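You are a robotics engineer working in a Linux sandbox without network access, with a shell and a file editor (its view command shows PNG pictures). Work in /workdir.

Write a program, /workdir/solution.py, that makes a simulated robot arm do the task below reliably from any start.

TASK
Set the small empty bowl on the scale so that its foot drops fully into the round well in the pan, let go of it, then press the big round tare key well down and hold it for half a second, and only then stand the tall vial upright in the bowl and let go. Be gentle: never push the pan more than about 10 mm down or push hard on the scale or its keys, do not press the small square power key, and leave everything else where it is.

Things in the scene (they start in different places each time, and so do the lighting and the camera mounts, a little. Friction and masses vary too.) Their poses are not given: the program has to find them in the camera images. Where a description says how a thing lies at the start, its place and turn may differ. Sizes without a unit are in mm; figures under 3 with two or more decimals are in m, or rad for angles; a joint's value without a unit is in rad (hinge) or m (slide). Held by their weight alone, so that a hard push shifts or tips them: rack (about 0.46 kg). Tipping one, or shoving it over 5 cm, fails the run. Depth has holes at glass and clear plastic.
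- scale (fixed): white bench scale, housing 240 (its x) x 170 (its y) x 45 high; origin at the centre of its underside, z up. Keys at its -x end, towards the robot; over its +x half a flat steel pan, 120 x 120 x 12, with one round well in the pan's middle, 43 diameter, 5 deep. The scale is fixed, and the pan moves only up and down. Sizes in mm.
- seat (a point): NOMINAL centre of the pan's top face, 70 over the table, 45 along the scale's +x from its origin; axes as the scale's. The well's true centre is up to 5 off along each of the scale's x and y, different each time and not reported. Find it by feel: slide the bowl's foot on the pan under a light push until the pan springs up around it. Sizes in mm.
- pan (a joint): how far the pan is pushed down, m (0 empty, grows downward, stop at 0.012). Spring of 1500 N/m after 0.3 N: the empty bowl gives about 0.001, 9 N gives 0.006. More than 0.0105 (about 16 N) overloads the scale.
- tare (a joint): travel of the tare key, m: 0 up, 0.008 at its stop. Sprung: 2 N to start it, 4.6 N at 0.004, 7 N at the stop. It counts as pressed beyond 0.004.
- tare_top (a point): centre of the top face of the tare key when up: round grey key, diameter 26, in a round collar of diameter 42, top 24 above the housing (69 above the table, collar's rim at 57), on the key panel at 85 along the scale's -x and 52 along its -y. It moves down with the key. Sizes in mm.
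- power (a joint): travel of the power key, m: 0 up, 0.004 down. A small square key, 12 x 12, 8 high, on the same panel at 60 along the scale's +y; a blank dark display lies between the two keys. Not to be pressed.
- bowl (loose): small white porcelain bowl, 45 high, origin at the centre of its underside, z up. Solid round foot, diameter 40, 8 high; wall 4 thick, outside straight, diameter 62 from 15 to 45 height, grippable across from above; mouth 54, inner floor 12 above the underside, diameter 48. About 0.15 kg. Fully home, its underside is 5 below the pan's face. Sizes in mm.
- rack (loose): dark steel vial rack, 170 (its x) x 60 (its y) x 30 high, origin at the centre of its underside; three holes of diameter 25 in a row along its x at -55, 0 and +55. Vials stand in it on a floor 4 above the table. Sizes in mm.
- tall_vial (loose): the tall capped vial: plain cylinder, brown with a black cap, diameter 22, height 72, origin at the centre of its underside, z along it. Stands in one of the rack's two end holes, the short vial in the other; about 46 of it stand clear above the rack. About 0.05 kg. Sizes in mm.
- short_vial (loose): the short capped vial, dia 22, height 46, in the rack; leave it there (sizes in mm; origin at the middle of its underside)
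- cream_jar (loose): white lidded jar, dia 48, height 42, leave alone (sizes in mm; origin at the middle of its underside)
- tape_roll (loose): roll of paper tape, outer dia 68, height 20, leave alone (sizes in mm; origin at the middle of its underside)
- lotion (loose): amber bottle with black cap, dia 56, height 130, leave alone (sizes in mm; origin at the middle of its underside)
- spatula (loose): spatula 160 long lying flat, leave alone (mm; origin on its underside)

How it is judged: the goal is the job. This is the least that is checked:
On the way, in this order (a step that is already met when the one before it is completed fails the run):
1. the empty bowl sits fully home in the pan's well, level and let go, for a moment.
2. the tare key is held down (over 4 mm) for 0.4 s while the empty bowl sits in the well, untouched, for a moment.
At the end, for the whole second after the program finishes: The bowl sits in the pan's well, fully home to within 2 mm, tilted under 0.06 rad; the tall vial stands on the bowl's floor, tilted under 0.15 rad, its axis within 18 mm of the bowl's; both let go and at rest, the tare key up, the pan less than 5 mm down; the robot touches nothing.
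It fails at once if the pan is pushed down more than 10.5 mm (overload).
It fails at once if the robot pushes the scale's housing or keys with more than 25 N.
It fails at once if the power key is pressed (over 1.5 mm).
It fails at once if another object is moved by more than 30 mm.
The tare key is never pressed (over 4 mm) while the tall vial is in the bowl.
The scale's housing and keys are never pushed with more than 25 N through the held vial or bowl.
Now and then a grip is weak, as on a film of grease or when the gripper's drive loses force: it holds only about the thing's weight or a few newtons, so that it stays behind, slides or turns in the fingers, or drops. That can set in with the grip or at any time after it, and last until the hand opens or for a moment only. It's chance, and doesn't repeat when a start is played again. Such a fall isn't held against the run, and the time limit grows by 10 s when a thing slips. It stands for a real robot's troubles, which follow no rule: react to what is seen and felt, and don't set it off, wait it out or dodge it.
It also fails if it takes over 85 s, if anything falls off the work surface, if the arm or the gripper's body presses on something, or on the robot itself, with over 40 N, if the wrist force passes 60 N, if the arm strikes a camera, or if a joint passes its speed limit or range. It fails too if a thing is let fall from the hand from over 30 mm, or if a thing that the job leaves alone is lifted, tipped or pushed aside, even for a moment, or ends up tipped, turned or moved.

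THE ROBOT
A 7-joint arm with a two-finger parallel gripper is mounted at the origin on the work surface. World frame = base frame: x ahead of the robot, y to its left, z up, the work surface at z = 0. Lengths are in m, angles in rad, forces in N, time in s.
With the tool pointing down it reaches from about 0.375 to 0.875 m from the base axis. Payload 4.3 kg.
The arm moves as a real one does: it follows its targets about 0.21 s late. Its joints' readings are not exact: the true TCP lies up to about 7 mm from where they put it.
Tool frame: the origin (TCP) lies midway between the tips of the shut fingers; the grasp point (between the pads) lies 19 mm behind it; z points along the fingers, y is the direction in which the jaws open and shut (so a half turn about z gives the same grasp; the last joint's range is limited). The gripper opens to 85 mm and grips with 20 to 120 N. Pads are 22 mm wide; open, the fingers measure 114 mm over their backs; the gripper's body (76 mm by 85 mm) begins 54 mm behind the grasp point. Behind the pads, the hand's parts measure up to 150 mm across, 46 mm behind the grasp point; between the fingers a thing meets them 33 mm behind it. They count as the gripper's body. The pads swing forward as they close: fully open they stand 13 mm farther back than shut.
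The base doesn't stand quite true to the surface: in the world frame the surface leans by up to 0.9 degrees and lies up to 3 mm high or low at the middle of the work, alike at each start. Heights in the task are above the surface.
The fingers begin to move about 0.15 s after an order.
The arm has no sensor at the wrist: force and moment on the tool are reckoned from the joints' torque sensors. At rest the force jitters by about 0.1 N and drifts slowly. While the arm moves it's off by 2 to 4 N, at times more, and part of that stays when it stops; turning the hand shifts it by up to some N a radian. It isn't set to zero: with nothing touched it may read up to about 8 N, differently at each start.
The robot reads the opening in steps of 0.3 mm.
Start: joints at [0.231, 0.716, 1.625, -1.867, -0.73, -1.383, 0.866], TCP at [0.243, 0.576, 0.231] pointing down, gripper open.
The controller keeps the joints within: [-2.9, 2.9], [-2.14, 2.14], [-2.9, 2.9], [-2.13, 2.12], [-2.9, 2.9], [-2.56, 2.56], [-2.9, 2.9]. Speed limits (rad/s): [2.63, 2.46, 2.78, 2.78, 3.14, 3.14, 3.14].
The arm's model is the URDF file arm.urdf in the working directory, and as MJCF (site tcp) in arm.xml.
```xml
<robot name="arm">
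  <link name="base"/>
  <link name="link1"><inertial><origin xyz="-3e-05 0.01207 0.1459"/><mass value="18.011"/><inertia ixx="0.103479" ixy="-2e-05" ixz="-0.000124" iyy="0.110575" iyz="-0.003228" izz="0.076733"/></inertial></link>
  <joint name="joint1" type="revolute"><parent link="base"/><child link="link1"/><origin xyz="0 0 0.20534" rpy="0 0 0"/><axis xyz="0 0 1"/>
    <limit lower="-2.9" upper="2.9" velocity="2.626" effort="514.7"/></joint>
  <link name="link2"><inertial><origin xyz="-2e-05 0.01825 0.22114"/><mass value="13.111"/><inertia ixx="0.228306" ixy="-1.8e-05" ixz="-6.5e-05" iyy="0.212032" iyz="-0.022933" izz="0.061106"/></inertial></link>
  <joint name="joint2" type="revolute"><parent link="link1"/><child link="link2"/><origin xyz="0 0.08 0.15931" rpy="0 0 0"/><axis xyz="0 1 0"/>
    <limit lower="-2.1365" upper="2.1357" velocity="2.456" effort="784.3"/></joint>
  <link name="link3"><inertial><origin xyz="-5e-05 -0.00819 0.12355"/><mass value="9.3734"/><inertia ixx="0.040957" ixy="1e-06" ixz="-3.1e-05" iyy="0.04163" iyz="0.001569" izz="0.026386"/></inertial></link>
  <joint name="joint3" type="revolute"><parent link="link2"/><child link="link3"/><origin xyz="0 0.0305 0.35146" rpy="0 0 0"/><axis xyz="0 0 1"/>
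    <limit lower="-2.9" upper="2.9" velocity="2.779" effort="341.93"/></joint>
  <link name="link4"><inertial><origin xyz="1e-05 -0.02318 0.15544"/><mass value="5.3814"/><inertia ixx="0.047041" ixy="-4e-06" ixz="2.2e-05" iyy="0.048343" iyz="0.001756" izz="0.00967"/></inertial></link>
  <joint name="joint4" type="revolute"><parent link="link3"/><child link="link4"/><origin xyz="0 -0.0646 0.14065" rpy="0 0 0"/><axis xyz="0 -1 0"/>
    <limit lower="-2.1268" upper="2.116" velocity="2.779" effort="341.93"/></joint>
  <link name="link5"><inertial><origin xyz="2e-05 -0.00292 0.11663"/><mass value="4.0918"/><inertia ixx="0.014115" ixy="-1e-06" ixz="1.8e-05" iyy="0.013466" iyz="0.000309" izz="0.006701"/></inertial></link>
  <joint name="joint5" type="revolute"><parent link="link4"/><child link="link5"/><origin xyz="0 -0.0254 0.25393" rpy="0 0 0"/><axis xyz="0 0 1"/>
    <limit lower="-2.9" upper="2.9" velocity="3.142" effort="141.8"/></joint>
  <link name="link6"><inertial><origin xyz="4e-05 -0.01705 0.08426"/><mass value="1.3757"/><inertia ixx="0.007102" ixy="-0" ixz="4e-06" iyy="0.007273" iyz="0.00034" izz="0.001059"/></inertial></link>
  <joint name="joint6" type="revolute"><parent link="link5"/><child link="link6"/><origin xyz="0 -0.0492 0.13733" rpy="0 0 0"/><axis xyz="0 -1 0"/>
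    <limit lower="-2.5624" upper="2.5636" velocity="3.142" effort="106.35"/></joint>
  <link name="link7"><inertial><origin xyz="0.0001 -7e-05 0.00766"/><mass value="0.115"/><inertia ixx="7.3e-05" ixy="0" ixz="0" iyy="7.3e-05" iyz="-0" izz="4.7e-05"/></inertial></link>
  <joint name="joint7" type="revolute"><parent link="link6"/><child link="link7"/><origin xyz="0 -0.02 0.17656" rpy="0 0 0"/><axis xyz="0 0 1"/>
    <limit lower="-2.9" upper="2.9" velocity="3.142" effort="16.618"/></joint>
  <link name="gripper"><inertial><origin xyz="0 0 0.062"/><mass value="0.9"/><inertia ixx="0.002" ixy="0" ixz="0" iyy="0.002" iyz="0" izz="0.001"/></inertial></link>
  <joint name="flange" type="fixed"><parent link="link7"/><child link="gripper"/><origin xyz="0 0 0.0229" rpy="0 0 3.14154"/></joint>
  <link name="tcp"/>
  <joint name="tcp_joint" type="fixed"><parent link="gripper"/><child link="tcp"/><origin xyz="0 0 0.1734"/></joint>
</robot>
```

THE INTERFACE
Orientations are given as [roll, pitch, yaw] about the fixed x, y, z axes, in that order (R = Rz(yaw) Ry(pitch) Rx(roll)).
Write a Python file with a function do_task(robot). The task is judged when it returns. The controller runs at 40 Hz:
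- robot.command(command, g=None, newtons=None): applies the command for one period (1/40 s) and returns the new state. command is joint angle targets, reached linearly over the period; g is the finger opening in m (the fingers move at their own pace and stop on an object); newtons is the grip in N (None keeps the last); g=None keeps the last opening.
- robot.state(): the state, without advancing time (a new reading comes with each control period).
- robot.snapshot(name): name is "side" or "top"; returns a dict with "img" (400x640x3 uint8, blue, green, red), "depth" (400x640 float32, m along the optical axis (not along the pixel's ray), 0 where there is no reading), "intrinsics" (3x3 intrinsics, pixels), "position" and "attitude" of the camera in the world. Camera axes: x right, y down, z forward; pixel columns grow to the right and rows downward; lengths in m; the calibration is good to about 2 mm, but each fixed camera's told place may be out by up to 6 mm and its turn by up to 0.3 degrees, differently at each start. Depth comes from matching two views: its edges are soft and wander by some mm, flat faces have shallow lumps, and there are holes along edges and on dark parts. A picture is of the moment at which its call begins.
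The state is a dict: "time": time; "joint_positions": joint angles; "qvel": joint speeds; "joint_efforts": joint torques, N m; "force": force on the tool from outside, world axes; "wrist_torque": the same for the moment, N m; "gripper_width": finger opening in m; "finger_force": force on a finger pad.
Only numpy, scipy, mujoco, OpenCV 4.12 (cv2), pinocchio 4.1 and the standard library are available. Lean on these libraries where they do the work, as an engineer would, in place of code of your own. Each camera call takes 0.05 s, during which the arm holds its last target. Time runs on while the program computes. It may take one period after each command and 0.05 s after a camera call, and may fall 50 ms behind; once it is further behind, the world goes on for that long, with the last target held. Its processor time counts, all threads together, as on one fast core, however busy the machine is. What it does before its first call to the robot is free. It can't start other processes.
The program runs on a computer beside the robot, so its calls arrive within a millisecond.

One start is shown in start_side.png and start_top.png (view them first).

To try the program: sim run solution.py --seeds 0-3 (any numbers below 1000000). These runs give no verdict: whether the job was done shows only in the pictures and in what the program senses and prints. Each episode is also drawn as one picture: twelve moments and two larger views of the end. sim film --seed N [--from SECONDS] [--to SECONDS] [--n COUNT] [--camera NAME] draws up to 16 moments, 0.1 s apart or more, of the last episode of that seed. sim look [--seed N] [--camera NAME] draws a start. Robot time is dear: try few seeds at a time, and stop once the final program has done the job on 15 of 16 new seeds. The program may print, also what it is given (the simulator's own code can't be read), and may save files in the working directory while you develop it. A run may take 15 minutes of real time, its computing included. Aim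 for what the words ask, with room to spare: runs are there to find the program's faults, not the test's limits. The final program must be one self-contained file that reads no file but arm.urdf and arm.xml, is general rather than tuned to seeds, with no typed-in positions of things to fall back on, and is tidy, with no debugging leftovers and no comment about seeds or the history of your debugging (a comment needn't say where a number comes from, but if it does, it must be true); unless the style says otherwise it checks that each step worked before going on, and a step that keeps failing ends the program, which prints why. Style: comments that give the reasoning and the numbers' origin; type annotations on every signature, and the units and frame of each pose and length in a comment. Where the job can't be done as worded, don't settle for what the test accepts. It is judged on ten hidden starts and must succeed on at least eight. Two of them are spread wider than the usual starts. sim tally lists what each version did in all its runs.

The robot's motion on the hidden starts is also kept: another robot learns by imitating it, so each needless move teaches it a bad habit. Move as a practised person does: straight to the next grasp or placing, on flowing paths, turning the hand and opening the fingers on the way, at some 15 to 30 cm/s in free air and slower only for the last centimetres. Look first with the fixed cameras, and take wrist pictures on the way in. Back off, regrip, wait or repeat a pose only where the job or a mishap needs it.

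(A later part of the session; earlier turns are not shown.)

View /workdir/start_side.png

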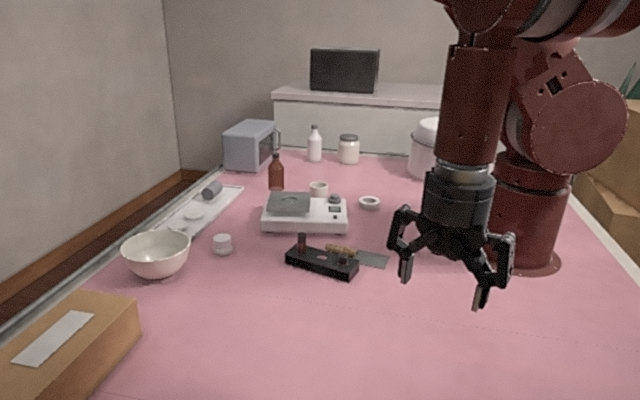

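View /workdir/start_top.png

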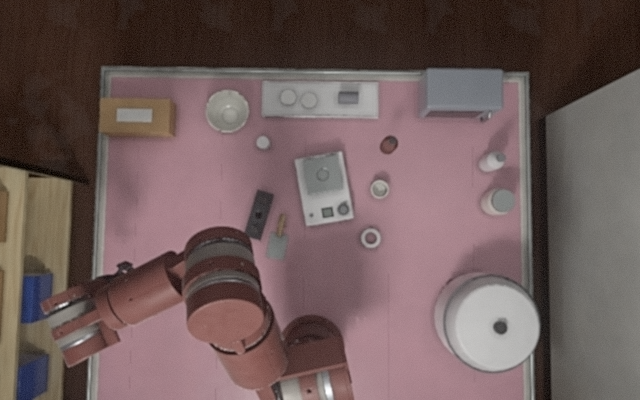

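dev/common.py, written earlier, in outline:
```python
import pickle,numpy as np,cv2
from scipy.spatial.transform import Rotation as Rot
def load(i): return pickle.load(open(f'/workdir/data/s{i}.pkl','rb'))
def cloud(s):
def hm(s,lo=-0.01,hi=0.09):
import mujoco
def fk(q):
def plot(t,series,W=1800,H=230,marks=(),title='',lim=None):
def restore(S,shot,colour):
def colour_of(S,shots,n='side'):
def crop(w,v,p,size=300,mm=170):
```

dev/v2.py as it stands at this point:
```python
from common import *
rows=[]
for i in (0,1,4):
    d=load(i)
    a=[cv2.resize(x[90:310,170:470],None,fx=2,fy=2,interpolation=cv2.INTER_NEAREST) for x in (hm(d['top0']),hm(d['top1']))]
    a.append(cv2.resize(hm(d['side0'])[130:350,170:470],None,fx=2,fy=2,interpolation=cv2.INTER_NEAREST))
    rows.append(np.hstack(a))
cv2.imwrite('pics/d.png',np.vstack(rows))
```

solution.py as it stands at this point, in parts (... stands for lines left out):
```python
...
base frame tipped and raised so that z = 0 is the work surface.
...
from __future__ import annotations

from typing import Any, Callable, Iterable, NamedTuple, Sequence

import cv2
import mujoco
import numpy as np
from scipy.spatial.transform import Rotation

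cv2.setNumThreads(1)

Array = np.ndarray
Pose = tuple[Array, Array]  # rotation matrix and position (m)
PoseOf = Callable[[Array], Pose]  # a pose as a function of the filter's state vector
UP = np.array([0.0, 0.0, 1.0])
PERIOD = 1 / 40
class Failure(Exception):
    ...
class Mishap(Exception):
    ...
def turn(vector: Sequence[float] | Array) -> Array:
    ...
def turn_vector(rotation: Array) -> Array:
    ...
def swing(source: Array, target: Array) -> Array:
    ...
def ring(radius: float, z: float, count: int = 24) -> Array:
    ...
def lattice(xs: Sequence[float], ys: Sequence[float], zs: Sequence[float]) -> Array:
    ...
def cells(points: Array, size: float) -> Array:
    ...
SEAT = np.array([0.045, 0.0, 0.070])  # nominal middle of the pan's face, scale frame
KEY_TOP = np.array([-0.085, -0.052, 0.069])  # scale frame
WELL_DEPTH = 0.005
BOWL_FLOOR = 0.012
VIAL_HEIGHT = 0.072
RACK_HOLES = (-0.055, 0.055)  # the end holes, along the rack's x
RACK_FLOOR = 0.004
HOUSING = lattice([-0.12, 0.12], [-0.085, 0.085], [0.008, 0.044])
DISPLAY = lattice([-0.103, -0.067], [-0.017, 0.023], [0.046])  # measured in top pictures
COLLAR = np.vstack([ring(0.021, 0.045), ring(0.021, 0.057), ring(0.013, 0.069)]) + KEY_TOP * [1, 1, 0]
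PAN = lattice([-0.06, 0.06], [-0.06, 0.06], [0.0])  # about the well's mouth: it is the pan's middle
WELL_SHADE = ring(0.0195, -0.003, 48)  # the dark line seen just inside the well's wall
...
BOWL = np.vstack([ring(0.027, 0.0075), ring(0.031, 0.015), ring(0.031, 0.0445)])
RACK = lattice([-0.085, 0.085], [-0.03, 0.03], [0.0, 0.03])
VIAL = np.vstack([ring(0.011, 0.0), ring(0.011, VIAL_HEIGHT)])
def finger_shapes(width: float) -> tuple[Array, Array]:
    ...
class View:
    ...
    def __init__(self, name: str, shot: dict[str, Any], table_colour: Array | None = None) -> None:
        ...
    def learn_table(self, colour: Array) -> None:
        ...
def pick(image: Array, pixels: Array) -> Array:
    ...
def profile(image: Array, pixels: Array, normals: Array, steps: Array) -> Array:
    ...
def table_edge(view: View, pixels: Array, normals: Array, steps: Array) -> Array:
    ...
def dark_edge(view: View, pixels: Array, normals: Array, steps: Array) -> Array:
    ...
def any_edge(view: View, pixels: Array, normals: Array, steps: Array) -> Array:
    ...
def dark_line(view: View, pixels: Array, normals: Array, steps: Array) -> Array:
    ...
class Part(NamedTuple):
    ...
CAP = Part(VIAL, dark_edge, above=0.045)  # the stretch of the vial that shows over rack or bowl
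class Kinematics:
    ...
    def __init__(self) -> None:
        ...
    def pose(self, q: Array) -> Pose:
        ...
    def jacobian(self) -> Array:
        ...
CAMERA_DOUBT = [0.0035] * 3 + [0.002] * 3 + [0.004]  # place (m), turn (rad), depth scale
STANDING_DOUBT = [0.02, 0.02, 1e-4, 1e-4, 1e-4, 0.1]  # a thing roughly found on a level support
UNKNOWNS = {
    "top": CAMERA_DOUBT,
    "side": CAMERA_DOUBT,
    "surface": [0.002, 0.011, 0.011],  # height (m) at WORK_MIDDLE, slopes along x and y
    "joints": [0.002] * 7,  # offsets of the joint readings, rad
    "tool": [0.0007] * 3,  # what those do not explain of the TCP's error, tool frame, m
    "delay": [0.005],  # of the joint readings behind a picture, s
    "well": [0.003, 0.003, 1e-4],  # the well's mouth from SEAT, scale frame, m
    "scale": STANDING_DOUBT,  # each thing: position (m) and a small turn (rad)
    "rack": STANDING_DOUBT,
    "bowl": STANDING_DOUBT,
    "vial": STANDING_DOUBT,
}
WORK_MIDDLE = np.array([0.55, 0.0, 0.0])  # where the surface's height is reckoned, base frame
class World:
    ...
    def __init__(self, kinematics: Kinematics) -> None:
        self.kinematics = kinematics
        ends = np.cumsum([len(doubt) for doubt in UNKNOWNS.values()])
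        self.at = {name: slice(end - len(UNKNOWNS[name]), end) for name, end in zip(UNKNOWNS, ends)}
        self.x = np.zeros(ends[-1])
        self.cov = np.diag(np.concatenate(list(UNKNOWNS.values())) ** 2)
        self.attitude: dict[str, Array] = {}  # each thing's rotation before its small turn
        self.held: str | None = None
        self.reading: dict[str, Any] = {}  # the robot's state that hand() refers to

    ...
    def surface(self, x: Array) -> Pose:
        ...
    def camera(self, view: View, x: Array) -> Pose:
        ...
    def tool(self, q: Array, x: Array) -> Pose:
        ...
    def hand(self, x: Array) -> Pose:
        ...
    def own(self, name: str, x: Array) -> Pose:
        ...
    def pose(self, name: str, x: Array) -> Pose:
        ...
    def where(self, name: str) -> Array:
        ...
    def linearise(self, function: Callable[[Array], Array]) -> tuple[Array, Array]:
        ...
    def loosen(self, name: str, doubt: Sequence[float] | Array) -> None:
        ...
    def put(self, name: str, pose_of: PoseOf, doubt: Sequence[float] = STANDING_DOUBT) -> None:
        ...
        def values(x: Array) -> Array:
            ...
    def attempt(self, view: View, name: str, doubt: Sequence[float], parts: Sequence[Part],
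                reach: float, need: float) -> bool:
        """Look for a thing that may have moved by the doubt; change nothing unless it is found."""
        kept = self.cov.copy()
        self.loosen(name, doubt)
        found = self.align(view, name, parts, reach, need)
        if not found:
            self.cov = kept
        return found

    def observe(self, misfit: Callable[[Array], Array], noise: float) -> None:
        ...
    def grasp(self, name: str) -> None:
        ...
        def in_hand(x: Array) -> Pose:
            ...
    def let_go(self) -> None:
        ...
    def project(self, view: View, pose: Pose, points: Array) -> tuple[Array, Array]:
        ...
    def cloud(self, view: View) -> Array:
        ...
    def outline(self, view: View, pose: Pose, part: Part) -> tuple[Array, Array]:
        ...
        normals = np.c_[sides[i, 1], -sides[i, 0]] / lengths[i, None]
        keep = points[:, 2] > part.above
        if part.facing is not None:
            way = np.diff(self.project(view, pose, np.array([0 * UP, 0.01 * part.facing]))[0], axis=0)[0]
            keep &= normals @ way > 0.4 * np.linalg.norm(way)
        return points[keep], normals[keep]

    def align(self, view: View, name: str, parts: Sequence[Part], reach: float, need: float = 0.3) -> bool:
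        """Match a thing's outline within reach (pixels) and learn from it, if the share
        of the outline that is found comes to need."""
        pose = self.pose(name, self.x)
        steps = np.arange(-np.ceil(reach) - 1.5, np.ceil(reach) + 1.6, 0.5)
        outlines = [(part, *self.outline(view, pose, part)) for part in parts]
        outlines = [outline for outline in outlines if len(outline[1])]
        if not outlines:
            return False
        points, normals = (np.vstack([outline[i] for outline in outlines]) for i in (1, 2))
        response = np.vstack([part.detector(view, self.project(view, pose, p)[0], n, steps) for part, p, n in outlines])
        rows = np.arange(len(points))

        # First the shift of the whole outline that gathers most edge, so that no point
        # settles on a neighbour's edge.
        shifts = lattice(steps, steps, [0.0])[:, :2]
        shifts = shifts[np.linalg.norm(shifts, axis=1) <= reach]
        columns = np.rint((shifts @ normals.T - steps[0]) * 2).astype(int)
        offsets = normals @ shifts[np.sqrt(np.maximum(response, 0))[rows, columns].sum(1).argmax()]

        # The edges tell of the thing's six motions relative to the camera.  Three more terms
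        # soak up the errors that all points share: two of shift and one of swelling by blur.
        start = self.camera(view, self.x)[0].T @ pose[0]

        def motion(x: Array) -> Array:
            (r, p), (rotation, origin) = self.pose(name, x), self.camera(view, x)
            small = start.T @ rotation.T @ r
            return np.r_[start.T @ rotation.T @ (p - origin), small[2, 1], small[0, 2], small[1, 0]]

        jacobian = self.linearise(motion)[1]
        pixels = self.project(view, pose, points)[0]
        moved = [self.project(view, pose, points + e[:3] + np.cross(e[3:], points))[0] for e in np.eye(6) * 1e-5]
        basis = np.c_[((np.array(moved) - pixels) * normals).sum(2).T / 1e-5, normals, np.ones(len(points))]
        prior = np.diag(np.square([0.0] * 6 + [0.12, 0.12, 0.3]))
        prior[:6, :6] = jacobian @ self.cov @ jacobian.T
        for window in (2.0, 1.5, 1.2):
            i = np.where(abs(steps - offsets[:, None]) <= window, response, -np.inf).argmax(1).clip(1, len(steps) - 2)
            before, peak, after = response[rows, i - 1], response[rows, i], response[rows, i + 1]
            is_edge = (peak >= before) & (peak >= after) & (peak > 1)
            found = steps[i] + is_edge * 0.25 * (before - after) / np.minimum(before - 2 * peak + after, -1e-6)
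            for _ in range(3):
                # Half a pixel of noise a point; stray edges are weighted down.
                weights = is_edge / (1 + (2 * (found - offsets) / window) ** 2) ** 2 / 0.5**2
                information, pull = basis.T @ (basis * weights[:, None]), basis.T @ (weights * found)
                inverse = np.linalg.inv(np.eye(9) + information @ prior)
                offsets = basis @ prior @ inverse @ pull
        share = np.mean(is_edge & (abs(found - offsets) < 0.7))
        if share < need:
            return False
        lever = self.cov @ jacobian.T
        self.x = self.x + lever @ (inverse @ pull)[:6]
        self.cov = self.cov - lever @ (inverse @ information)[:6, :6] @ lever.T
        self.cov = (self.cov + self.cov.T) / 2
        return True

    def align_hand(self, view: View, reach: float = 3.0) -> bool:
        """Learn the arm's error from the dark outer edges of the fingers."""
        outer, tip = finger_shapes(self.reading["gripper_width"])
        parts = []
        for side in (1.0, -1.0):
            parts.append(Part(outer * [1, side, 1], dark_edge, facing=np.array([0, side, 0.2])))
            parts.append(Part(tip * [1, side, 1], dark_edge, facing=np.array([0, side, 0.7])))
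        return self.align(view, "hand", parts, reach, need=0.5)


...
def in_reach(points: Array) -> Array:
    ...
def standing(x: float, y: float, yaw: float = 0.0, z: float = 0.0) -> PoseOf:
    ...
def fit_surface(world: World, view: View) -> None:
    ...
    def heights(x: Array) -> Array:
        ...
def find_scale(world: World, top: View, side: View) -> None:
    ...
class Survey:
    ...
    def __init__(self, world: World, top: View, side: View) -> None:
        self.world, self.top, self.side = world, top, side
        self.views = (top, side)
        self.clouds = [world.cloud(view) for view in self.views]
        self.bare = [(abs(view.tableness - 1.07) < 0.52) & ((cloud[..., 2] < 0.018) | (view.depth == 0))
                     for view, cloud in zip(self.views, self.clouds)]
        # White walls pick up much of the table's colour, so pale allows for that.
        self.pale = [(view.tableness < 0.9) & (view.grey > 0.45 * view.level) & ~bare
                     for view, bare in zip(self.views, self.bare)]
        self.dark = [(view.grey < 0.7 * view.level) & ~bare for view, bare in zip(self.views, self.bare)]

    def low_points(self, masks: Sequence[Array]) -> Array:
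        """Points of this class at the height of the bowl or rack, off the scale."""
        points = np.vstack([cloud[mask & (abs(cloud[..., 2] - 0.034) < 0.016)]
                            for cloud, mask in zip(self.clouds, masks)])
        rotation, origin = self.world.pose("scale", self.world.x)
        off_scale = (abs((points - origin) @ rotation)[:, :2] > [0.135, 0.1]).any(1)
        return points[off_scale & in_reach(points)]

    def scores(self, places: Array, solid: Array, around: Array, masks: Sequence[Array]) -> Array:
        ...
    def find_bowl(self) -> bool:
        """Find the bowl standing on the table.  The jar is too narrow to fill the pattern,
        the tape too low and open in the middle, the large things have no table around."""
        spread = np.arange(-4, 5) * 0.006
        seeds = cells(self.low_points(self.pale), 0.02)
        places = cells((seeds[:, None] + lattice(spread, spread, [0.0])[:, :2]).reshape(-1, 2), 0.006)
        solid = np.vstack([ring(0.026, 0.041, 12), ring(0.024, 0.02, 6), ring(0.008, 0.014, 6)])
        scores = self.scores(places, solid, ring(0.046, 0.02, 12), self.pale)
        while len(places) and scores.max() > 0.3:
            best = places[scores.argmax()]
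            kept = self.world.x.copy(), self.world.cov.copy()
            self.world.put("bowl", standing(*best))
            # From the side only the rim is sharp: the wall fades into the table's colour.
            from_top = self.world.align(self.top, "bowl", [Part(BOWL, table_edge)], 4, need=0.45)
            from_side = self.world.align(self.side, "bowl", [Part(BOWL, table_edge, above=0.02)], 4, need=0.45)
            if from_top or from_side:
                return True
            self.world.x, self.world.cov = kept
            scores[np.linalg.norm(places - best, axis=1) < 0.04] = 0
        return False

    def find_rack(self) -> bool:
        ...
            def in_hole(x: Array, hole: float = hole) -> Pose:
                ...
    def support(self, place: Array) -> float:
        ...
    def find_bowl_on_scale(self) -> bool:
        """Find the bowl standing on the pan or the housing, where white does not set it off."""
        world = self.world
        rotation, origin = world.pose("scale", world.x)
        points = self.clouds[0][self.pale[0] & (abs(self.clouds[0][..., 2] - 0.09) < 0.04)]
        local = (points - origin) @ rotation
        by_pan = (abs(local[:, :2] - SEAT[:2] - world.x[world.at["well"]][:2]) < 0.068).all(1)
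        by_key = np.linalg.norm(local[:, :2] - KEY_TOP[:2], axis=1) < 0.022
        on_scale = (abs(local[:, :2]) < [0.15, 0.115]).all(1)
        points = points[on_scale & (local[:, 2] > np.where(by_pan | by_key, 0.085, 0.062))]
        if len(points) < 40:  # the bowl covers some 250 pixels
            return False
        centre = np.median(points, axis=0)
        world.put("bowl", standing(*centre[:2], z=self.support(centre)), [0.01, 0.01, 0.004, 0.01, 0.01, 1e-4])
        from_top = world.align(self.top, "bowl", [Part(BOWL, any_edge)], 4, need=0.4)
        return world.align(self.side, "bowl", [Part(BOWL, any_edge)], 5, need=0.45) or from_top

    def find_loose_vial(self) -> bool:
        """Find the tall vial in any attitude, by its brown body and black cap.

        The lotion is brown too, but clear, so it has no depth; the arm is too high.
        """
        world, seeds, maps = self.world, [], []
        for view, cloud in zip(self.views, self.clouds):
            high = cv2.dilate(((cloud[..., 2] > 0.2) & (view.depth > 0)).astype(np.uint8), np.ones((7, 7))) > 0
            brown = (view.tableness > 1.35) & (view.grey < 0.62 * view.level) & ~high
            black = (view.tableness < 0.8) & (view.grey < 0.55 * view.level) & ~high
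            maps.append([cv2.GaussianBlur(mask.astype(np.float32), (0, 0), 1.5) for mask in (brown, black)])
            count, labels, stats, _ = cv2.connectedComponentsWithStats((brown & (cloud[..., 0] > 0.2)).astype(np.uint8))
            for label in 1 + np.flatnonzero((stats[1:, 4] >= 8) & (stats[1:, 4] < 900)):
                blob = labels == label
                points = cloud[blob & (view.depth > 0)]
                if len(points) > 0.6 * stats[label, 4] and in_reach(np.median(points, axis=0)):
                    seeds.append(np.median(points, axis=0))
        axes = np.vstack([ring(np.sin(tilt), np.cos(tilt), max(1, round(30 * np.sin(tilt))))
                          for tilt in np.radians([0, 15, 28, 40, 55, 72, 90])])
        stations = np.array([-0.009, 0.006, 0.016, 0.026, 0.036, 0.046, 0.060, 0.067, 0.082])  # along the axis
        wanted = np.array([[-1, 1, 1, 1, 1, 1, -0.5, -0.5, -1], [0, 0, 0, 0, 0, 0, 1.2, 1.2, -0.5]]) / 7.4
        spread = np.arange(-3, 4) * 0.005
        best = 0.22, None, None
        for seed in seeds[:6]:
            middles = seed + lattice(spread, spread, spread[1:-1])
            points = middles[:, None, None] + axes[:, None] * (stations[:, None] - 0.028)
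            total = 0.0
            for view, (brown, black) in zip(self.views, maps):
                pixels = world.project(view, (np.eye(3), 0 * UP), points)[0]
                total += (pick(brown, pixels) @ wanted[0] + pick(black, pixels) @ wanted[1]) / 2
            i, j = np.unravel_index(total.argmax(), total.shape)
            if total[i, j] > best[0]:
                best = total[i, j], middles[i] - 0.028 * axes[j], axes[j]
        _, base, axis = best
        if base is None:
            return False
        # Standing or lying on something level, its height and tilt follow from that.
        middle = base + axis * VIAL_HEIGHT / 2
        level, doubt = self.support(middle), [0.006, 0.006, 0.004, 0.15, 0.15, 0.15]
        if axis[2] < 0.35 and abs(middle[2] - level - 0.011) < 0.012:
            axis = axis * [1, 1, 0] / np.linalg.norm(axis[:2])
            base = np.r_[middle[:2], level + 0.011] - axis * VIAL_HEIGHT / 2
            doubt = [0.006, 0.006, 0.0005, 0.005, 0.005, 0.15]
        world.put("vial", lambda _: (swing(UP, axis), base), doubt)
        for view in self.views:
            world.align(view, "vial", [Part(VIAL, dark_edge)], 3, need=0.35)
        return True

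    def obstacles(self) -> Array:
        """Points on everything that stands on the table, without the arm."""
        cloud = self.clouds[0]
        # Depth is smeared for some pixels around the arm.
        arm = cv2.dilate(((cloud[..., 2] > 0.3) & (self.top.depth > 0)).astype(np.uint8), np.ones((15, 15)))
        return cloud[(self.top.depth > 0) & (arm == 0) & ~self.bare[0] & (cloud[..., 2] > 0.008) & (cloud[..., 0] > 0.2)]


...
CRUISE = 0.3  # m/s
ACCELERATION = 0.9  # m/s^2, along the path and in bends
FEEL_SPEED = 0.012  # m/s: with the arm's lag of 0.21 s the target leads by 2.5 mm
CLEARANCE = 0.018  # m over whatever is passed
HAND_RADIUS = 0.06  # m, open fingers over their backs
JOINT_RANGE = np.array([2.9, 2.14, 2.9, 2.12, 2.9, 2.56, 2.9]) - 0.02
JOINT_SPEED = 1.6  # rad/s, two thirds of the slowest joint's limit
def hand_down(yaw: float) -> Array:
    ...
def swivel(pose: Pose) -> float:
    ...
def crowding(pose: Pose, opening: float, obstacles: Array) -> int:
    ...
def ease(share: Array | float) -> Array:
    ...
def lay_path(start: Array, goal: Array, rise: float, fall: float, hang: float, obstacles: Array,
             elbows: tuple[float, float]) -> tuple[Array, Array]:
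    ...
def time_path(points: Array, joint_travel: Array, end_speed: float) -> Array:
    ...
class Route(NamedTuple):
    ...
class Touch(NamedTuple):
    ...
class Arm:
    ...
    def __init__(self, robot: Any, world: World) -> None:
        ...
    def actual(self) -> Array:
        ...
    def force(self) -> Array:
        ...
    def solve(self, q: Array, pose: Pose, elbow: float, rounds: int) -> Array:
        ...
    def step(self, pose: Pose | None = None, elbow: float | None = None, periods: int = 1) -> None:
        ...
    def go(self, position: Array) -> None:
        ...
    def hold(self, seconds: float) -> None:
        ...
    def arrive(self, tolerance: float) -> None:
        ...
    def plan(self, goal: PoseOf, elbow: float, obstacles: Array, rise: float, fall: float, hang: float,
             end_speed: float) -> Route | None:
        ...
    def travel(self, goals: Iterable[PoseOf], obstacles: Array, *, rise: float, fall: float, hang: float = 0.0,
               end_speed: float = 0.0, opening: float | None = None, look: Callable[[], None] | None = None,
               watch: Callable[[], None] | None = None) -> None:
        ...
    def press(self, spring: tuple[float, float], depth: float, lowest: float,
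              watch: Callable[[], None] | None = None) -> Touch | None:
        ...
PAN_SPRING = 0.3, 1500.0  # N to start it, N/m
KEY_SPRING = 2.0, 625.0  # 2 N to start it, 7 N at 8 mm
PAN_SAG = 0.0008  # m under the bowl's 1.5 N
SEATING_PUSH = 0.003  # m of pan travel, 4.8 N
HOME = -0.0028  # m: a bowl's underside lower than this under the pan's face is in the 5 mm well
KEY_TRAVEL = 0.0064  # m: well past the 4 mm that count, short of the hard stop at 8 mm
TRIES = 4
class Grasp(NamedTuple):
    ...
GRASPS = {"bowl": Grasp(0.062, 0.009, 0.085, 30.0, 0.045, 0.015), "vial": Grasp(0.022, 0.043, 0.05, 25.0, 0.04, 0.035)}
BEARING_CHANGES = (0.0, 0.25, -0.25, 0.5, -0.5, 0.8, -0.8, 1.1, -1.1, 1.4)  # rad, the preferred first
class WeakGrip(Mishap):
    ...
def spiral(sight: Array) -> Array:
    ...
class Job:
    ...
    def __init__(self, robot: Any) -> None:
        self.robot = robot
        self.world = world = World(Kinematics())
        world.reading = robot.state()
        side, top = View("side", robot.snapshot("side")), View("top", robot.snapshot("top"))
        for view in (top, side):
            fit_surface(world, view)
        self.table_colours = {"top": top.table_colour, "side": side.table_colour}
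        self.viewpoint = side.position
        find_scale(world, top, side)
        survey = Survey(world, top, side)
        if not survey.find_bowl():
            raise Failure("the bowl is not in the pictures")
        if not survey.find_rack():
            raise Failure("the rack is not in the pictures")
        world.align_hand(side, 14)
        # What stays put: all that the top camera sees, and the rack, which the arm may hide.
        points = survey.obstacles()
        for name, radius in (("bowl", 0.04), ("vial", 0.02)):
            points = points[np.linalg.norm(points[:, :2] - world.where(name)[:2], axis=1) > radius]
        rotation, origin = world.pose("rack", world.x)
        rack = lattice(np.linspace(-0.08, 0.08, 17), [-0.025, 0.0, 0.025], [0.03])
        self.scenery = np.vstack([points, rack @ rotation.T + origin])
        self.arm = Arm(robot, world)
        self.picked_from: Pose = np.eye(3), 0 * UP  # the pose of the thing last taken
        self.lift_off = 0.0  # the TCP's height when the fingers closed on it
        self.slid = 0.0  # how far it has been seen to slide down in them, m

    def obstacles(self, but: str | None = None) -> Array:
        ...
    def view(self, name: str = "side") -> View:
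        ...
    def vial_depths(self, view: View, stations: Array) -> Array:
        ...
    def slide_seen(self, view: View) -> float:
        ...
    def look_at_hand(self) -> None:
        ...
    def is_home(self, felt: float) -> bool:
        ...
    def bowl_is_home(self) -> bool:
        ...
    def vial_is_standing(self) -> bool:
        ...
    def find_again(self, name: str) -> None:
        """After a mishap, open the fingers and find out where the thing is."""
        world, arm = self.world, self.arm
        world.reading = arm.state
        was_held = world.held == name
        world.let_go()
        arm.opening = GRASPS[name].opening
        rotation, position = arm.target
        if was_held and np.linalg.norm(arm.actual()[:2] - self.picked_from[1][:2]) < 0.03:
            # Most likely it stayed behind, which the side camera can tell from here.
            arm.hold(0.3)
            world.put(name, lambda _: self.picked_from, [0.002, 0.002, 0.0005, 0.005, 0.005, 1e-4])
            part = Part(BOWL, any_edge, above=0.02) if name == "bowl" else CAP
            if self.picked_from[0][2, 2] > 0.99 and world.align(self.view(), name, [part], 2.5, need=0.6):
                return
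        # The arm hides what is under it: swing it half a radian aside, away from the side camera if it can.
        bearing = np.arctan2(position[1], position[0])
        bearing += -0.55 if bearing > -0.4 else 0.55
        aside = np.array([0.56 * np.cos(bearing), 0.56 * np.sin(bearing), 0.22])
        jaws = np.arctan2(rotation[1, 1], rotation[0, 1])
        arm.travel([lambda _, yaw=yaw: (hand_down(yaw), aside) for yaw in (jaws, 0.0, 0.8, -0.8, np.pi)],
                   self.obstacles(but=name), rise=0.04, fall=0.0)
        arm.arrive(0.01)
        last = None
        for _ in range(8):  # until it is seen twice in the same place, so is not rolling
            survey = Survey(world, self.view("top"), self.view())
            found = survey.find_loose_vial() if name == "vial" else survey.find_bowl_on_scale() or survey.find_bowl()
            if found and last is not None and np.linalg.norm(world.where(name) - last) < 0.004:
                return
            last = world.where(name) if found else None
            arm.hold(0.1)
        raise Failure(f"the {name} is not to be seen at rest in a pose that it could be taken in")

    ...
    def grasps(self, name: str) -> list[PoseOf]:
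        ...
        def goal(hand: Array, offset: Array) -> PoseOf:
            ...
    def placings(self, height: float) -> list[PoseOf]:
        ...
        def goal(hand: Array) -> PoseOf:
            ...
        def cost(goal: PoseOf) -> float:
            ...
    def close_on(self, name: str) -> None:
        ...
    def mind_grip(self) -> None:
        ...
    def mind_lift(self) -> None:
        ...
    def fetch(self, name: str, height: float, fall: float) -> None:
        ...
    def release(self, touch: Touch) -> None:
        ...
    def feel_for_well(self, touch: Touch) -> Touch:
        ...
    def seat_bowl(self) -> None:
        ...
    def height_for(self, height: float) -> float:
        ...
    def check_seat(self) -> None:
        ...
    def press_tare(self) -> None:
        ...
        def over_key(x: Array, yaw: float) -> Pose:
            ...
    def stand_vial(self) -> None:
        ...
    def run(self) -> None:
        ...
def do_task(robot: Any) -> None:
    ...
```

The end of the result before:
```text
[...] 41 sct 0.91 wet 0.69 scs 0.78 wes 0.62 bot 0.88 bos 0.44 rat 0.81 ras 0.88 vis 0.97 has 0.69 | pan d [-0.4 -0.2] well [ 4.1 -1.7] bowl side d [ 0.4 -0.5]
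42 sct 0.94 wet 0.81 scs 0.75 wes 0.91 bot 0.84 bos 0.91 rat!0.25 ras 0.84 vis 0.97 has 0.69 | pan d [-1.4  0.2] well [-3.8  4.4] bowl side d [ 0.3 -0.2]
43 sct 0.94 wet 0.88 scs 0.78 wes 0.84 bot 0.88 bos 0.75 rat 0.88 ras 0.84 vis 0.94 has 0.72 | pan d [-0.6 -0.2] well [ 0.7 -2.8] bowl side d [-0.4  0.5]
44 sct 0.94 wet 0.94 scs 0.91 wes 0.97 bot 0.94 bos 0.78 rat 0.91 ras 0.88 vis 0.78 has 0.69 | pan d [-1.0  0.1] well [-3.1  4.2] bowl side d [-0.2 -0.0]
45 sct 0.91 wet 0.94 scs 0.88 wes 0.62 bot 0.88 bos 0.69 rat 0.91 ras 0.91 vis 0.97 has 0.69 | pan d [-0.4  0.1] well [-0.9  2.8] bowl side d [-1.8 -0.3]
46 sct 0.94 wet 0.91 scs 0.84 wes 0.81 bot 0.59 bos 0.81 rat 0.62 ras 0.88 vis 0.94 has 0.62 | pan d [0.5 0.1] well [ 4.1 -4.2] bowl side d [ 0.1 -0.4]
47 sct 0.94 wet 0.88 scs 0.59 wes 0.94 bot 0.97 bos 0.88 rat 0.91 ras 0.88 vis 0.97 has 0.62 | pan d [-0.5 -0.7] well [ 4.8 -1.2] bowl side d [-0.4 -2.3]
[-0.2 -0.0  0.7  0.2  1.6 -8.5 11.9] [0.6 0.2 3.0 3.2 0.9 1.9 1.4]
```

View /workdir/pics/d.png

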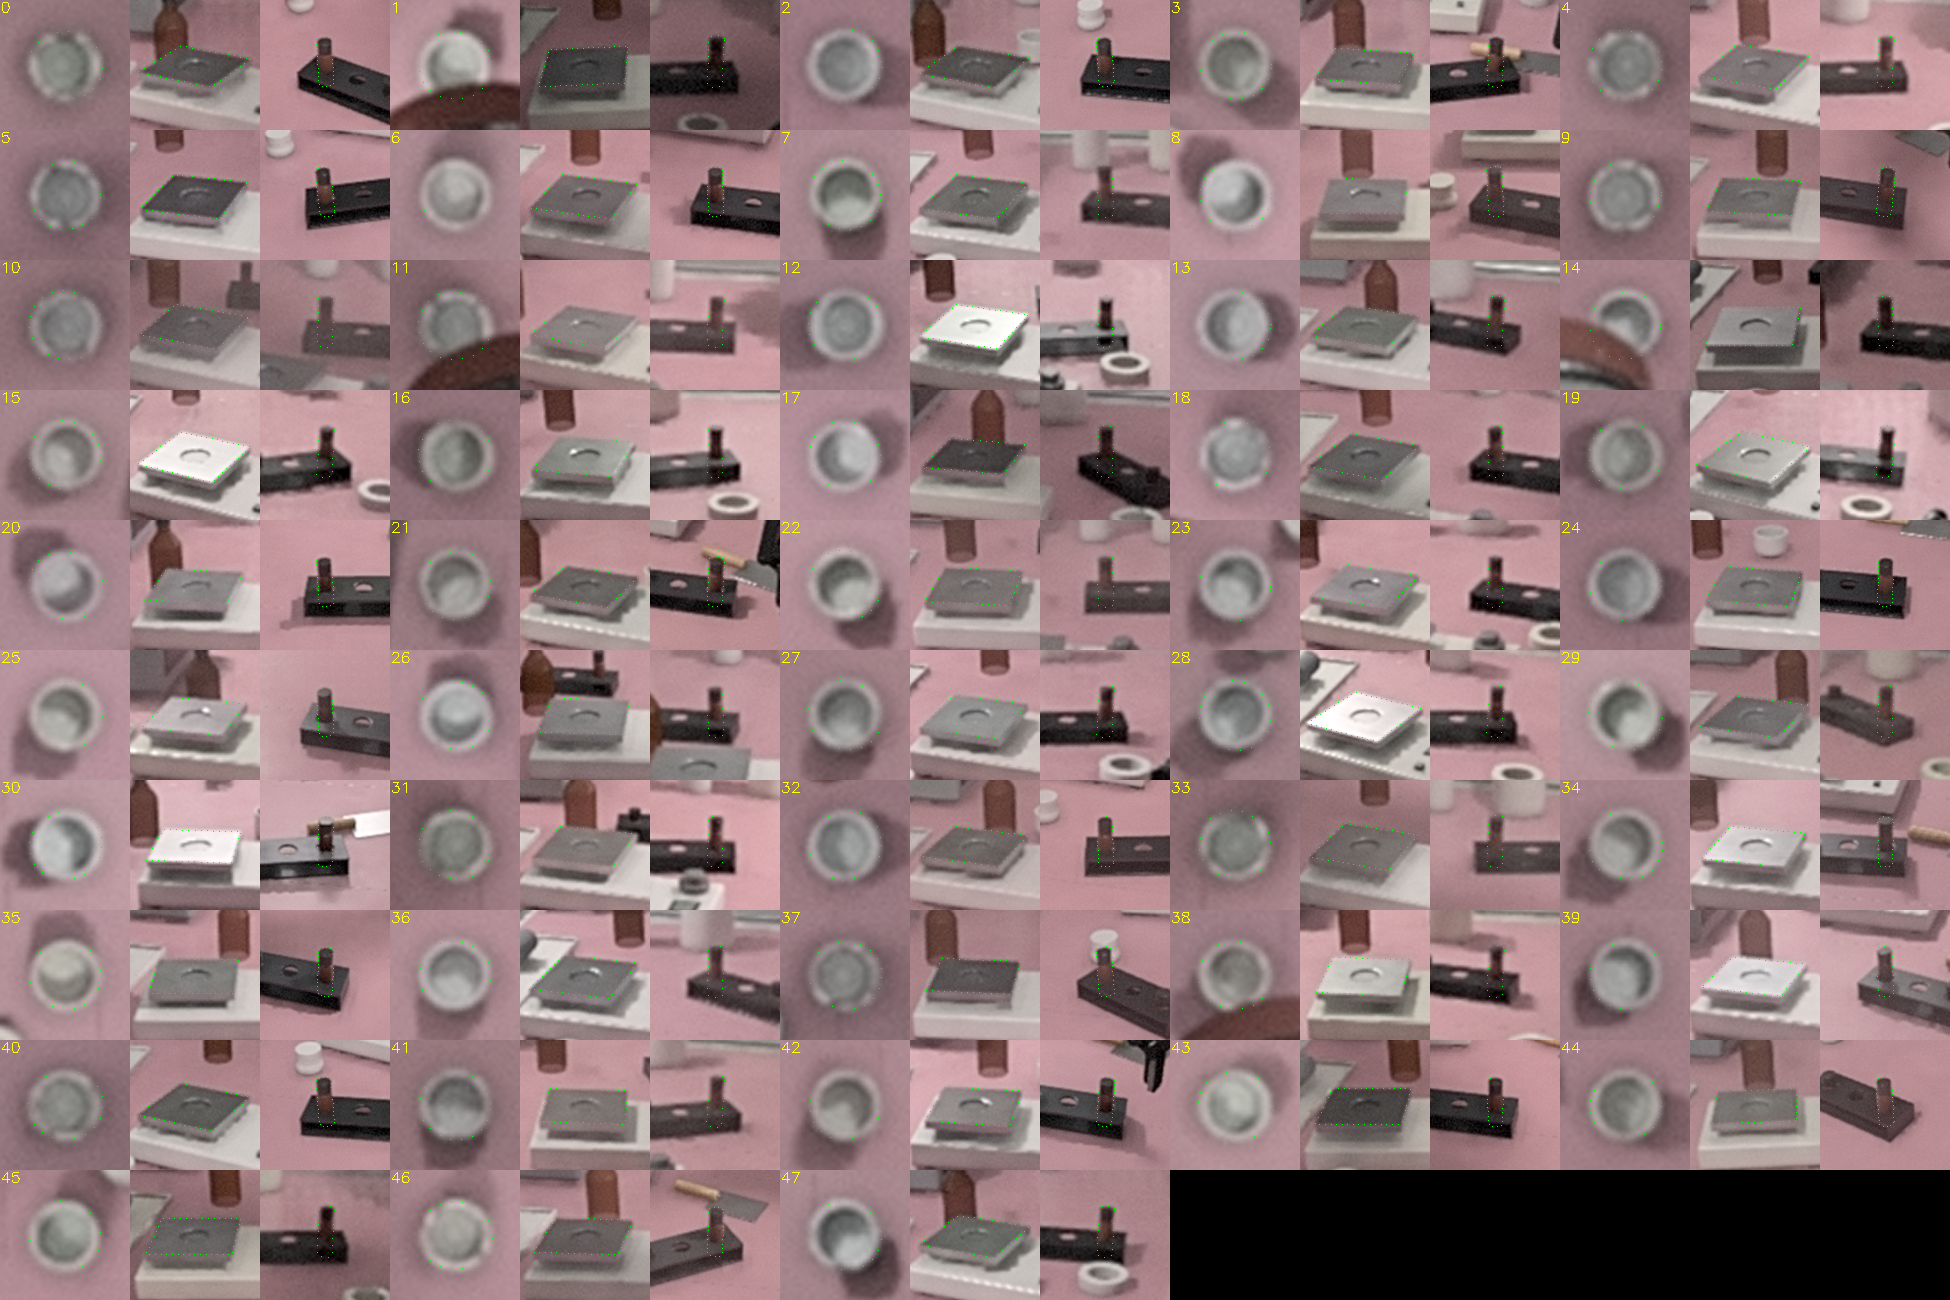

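```bash
cd /workdir; cat > dev/sv2.py <<'E'
import sys,os; sys.path.insert(0,'/workdir')
from common import *
import solution as S, time
np.set_printoptions(precision=2,suppress=True,linewidth=220,floatmode='fixed')
R={}; M=[]
for i in range(48):
    d=load(i); w=S.World(S.Kinematics()); w.reading=d['s']; T,D=S.View('top',d['top0']),S.View('side',d['side0'])
    for v in(T,D): S.fit_surface(w,v)
    S.find_scale(w,T,D); sv=S.Survey(w,T,D); sv.find_rack(); k=(w.x.copy(),w.cov.copy())
    sc=sv.scores; keep=[]
    def spy(p,*a): r=sc(p,*a); keep.append((p,r.copy())); return r
    sv.scores=spy; sv.find_bowl(); b=w.where('bowl'); p,r=keep[0]; near=np.linalg.norm(p-b[:2],axis=1)<.04
    M.append((r[near].max()-r[~near].max(),i,r[near].max(),r[~near].max(),*p[~near][r[~near].argmax()],len(p)))
    w.x,w.cov=k; w.put('bowl',S.standing(*b[:2])); w.align(T,'bowl',[S.Part(S.BOWL,S.table_edge)],3); k=(w.x.copy(),w.cov.copy()); b=w.where('bowl')
    for nm,part in dict(tab=S.Part(S.BOWL,S.table_edge,above=.02),tabrim=S.Part(S.BOWL,S.table_edge,above=.04),any=S.Part(S.BOWL,S.any_edge,above=.02),anyall=S.Part(S.BOWL,S.any_edge)).items():
        w.x,w.cov=k[0].copy(),k[1]*1e-6; w.loosen('bowl',[.01,.01,0,0,0,0]); ok=w.align(D,'bowl',[part],3,.45)
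        if ok: R.setdefault((b[1]>0,nm),[]).append((w.where('bowl')-b)[:2]*1000)
for m in sorted(M)[:8]: print(np.array(m))
for k in sorted(R): print(k,len(R[k]),np.mean(R[k],0),np.std(R[k],0))
E
OMP_NUM_THREADS=1 python dev/sv2.py
```

```text
[  -0.15   34.00    0.43    0.58    0.65   -0.62 6111.00]
[  -0.04   25.00    0.52    0.56    0.65   -0.62 5905.00]
[  -0.02   11.00    0.55    0.57    0.65   -0.61 6606.00]
[   0.02   21.00    0.60    0.59    0.50   -0.22 5521.00]
[   0.04   39.00    0.51    0.47    0.20   -0.49 5745.00]
[   0.04   14.00    0.58    0.54    0.67   -0.62 6580.00]
[   0.07   38.00    0.59    0.52    0.67   -0.62 6848.00]
[   0.07    0.00    0.67    0.59    0.66   -0.62 6527.00]
(np.False_, 'any') 20 [-1.25  4.23] [1.97 5.67]
(np.False_, 'anyall') 20 [-0.85  2.11] [1.71 6.27]
(np.False_, 'tab') 18 [-0.84 -0.37] [1.37 1.76]
(np.False_, 'tabrim') 19 [-1.15  0.76] [1.24 1.54]
(np.True_, 'any') 26 [-1.47  0.13] [1.89 3.19]
(np.True_, 'anyall') 26 [-0.91 -1.59] [1.82 2.41]
(np.True_, 'tab') 24 [-0.91 -2.46] [1.48 1.36]
(np.True_, 'tabrim') 24 [-1.06 -2.07] [1.49 1.40]
```

```bash
cd /workdir; python - <<'E'
s=open('solution.py').read()
def rep(a,b,n=1):
    global s
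    assert s.count(a)>=1,a
    s=s.replace(a,b)
rep("from scipy.spatial.transform import Rotation","from scipy.spatial import KDTree\nfrom scipy.spatial.transform import Rotation")
rep('''need: float = 0.3) -> bool:
        """Match a thing's outline within reach (pixels) and learn from it, if the share
        of the outline that is found comes to need."""''','''need: float = 0.3) -> float:
        """Match a thing's outline within reach (pixels) and learn from it.

        Returns the share of the outline that was found; if that is under need, 0, and nothing is learnt.
        """''')
rep("        if not outlines:\n            return False","        if not outlines:\n            return 0.0")
rep("        if share < need:\n            return False","        if share < need:\n            return 0.0")
rep("        self.cov = (self.cov + self.cov.T) / 2\n        return True","        self.cov = (self.cov + self.cov.T) / 2\n        return float(share)")
rep("        return found\n","        return found > 0\n")
rep("def align_hand(self, view: View, reach: float = 3.0) -> bool:","def align_hand(self, view: View) -> None:")
rep('''        return self.align(view, "hand", parts, reach, need=0.5)''','''        # Until it has been seen once, the hand may be as many pixels out as arm and camera together.
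        self.hand_seen |= self.align(view, "hand", parts, 3 if self.hand_seen else 14, need=0.5) > 0''')
rep("        self.held: str | None = None\n","        self.held: str | None = None\n        self.hand_seen = False\n")
rep("world.align_hand(side, 14)","world.align_hand(side)")
rep('''        solid = np.vstack([ring(0.026, 0.041, 12)''','''        tops = self.obstacles()
        tall = KDTree(np.vstack([tops[tops[:, 2] > 0.065, :2], [0.0, 0.0]]))
        places = places[self.off_scale(places) & (tall.query(places, distance_upper_bound=0.03)[0] > 0.03)]
        solid = np.vstack([ring(0.026, 0.041, 12)''')
rep('''    def low_points(self''','''    def off_scale(self, points: Array) -> Array:
        """Which points are within reach and over 15 mm from the scale."""
        rotation, origin = self.world.pose("scale", self.world.x)
        return (abs((points[:, :2] - origin[:2]) @ rotation[:2, :2]) > [0.135, 0.1]).any(1) & in_reach(points)

    def low_points(self''')
rep('''        rotation, origin = self.world.pose("scale", self.world.x)
        off_scale = (abs((points - origin) @ rotation)[:, :2] > [0.135, 0.1]).any(1)
        return points[off_scale & in_reach(points)]''','''        return points[self.off_scale(points)]''')
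rep('''            if from_top or from_side:
                return True
            self.world.x''','''            if max(from_top, from_side) > 0.6:
                return True
            self.world.x''')
rep('''need=0.45) or from_top''','''need=0.45) + from_top > 0''')
a=s.index("    def find_loose_vial("); b=s.index("        axes = np.vstack(")
s=s[:a]+'''    def warm(self) -> list[Array]:
        """For each view, where there are low things of a brownish colour."""
        return [(view.tableness > 1.0) & ~bare & ~high for view, bare, high in zip(self.views, self.bare, self.high)]

    def find_loose_vial(self, first: Survey) -> bool:
        """Find the tall vial in any attitude, by its brown body and black cap.

        What was brownish in the first survey already (the lotion, the spatula's handle) is passed over.
        """
        world, seeds, maps = self.world, [], []
        for view, cloud, high, warm in zip(self.views, self.clouds, self.high, first.warm()):
            brown = (view.tableness > 1.25) & (view.grey < 0.68 * view.level) & ~high & (view.depth > 0)
            brown &= (cloud[..., 2] > 0.004) | (view.tableness > 1.5)  # not a deep shadow on the table
            black = (view.tableness < 0.8) & (view.grey < 0.6 * view.level) & ~high
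            maps.append([cv2.GaussianBlur(mask.astype(np.float32), (0, 0), 1.2) for mask in (brown, black)])
            new = brown & in_reach(cloud) & (cv2.dilate(warm.astype(np.uint8), np.ones((3, 3))) == 0)
            _, labels, stats, _ = cv2.connectedComponentsWithStats(new.astype(np.uint8))
            largest = 1 + np.argsort(-stats[1:, cv2.CC_STAT_AREA])[:2]
            seeds += [np.median(cloud[labels == label], axis=0) for label in largest if stats[label, cv2.CC_STAT_AREA] >= 10]
'''+s[b:]
rep("seeds[:6]","seeds")
rep('''        self.bare = [(abs''','''        # The arm, with the pixels around it whose depth it smears.
        self.high = [cv2.dilate(((cloud[..., 2] > 0.2) & (view.depth > 0)).astype(np.uint8), np.ones((15, 15))) > 0
                     for view, cloud in zip(self.views, self.clouds)]
        self.bare = [(abs''')
rep('''        # Depth is smeared for some pixels around the arm.
        arm = cv2.dilate(((cloud[..., 2] > 0.3) & (self.top.depth > 0)).astype(np.uint8), np.ones((15, 15)))
        return cloud[(self.top.depth > 0) & (arm == 0) & ~self.bare[0] & (cloud[..., 2] > 0.008) & (cloud[..., 0] > 0.2)]''','''        return cloud[(self.top.depth > 0) & ~self.high[0] & ~self.bare[0] & (cloud[..., 2] > 0.008) & (cloud[..., 0] > 0.2)]''')
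rep("        survey = Survey(world, top, side)\n","        self.first_survey = survey = Survey(world, top, side)\n")
rep("survey.find_loose_vial()","survey.find_loose_vial(self.first_survey)")
open('solution.py','w').write(s)
E
OMP_NUM_THREADS=1 python dev/sv2.py | head -4
cat > dev/fv.py <<'E'
import sys,os; sys.path.insert(0,'/workdir')
from common import *
import solution as S, time
np.set_printoptions(precision=3,suppress=True,linewidth=220)
rows=[]
for i in sys.argv[1:]:
    log,shots,ev=run(i); ct,cs=colour_of(S,shots,'top'),colour_of(S,shots)
    w,_=restore(S,shots[2],cs); first=S.Survey(w,S.View('top',shots[1][2],ct),S.View('side',shots[0][2],cs)); row=[]
    for k in [k for k in range(2,len(shots)) if shots[k][0]=='top'][-2:]:
        w,T=restore(S,shots[k],ct); D=S.View('side',shots[k+1][2],cs); t=time.process_time(); sv=S.Survey(w,T,D); ok=sv.find_loose_vial(first); r,p=w.pose('vial',w.x)
        print(i,ok,p,r[:,2],'t %.2f'%(time.process_time()-t))
        for v in(T,D):
            im,m=crop(w,v,p+r[:,2]*.036,220,130)
            for q in m(w.project(v,(r,p),w.outline(v,(r,p),S.Part(S.VIAL,None))[0])[0]): cv2.circle(im,tuple(q),1,(0,255,0),-1)
            cv2.circle(im,tuple(m(w.project(v,(r,p),np.array([[0,0,.065]]))[0])[0]),3,(0,255,255),-1); row.append(im)
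    rows.append(np.hstack(row))
rows+=[rows[0]*0]*(len(rows)%2)
cv2.imwrite('pics/d.png',np.vstack([np.hstack(rows[i:i+2]) for i in range(0,len(rows),2)]))
E
OMP_NUM_THREADS=1 python dev/fv.py 7 8 9 10 11 12
```

View /workdir/pics/d.png

```text
[  -0.02   34.00    0.42    0.43    0.54    0.24 4535.00]
[   0.11   39.00    0.51    0.40    0.79    0.32 4153.00]
[   0.13   25.00    0.52    0.39    0.80    0.31 4155.00]
[   0.18   11.00    0.55    0.38    0.73    0.25 4698.00]
7 True [ 0.61  -0.149  0.011] [-0.738  0.675 -0.   ] t 0.10
7 True [ 0.599 -0.138  0.011] [-0.728  0.686 -0.   ] t 0.10
8 True [0.643 0.146 0.011] [-0.869  0.494  0.   ] t 0.10
8 True [0.644 0.157 0.011] [-0.85   0.527  0.   ] t 0.10
9 True [0.615 0.158 0.009] [ 0.817  0.577 -0.008] t 0.11
9 True [0.62  0.161 0.009] [ 0.817  0.577 -0.007] t 0.11
10 False [ 0.612 -0.031  0.076] [0. 0. 1.] t 0.03
10 False [ 0.612 -0.031  0.076] [0. 0. 1.] t 0.03
11 True [ 0.583 -0.224  0.011] [-0.877 -0.481 -0.   ] t 0.08
11 True [ 0.521 -0.257  0.011] [0.869 0.495 0.001] t 0.09
12 True [ 0.599 -0.005  0.097] [0.325 0.884 0.336] t 0.08
12 False [0.61  0.009 0.097] [-0.001  0.001  1.   ] t 0.08
```

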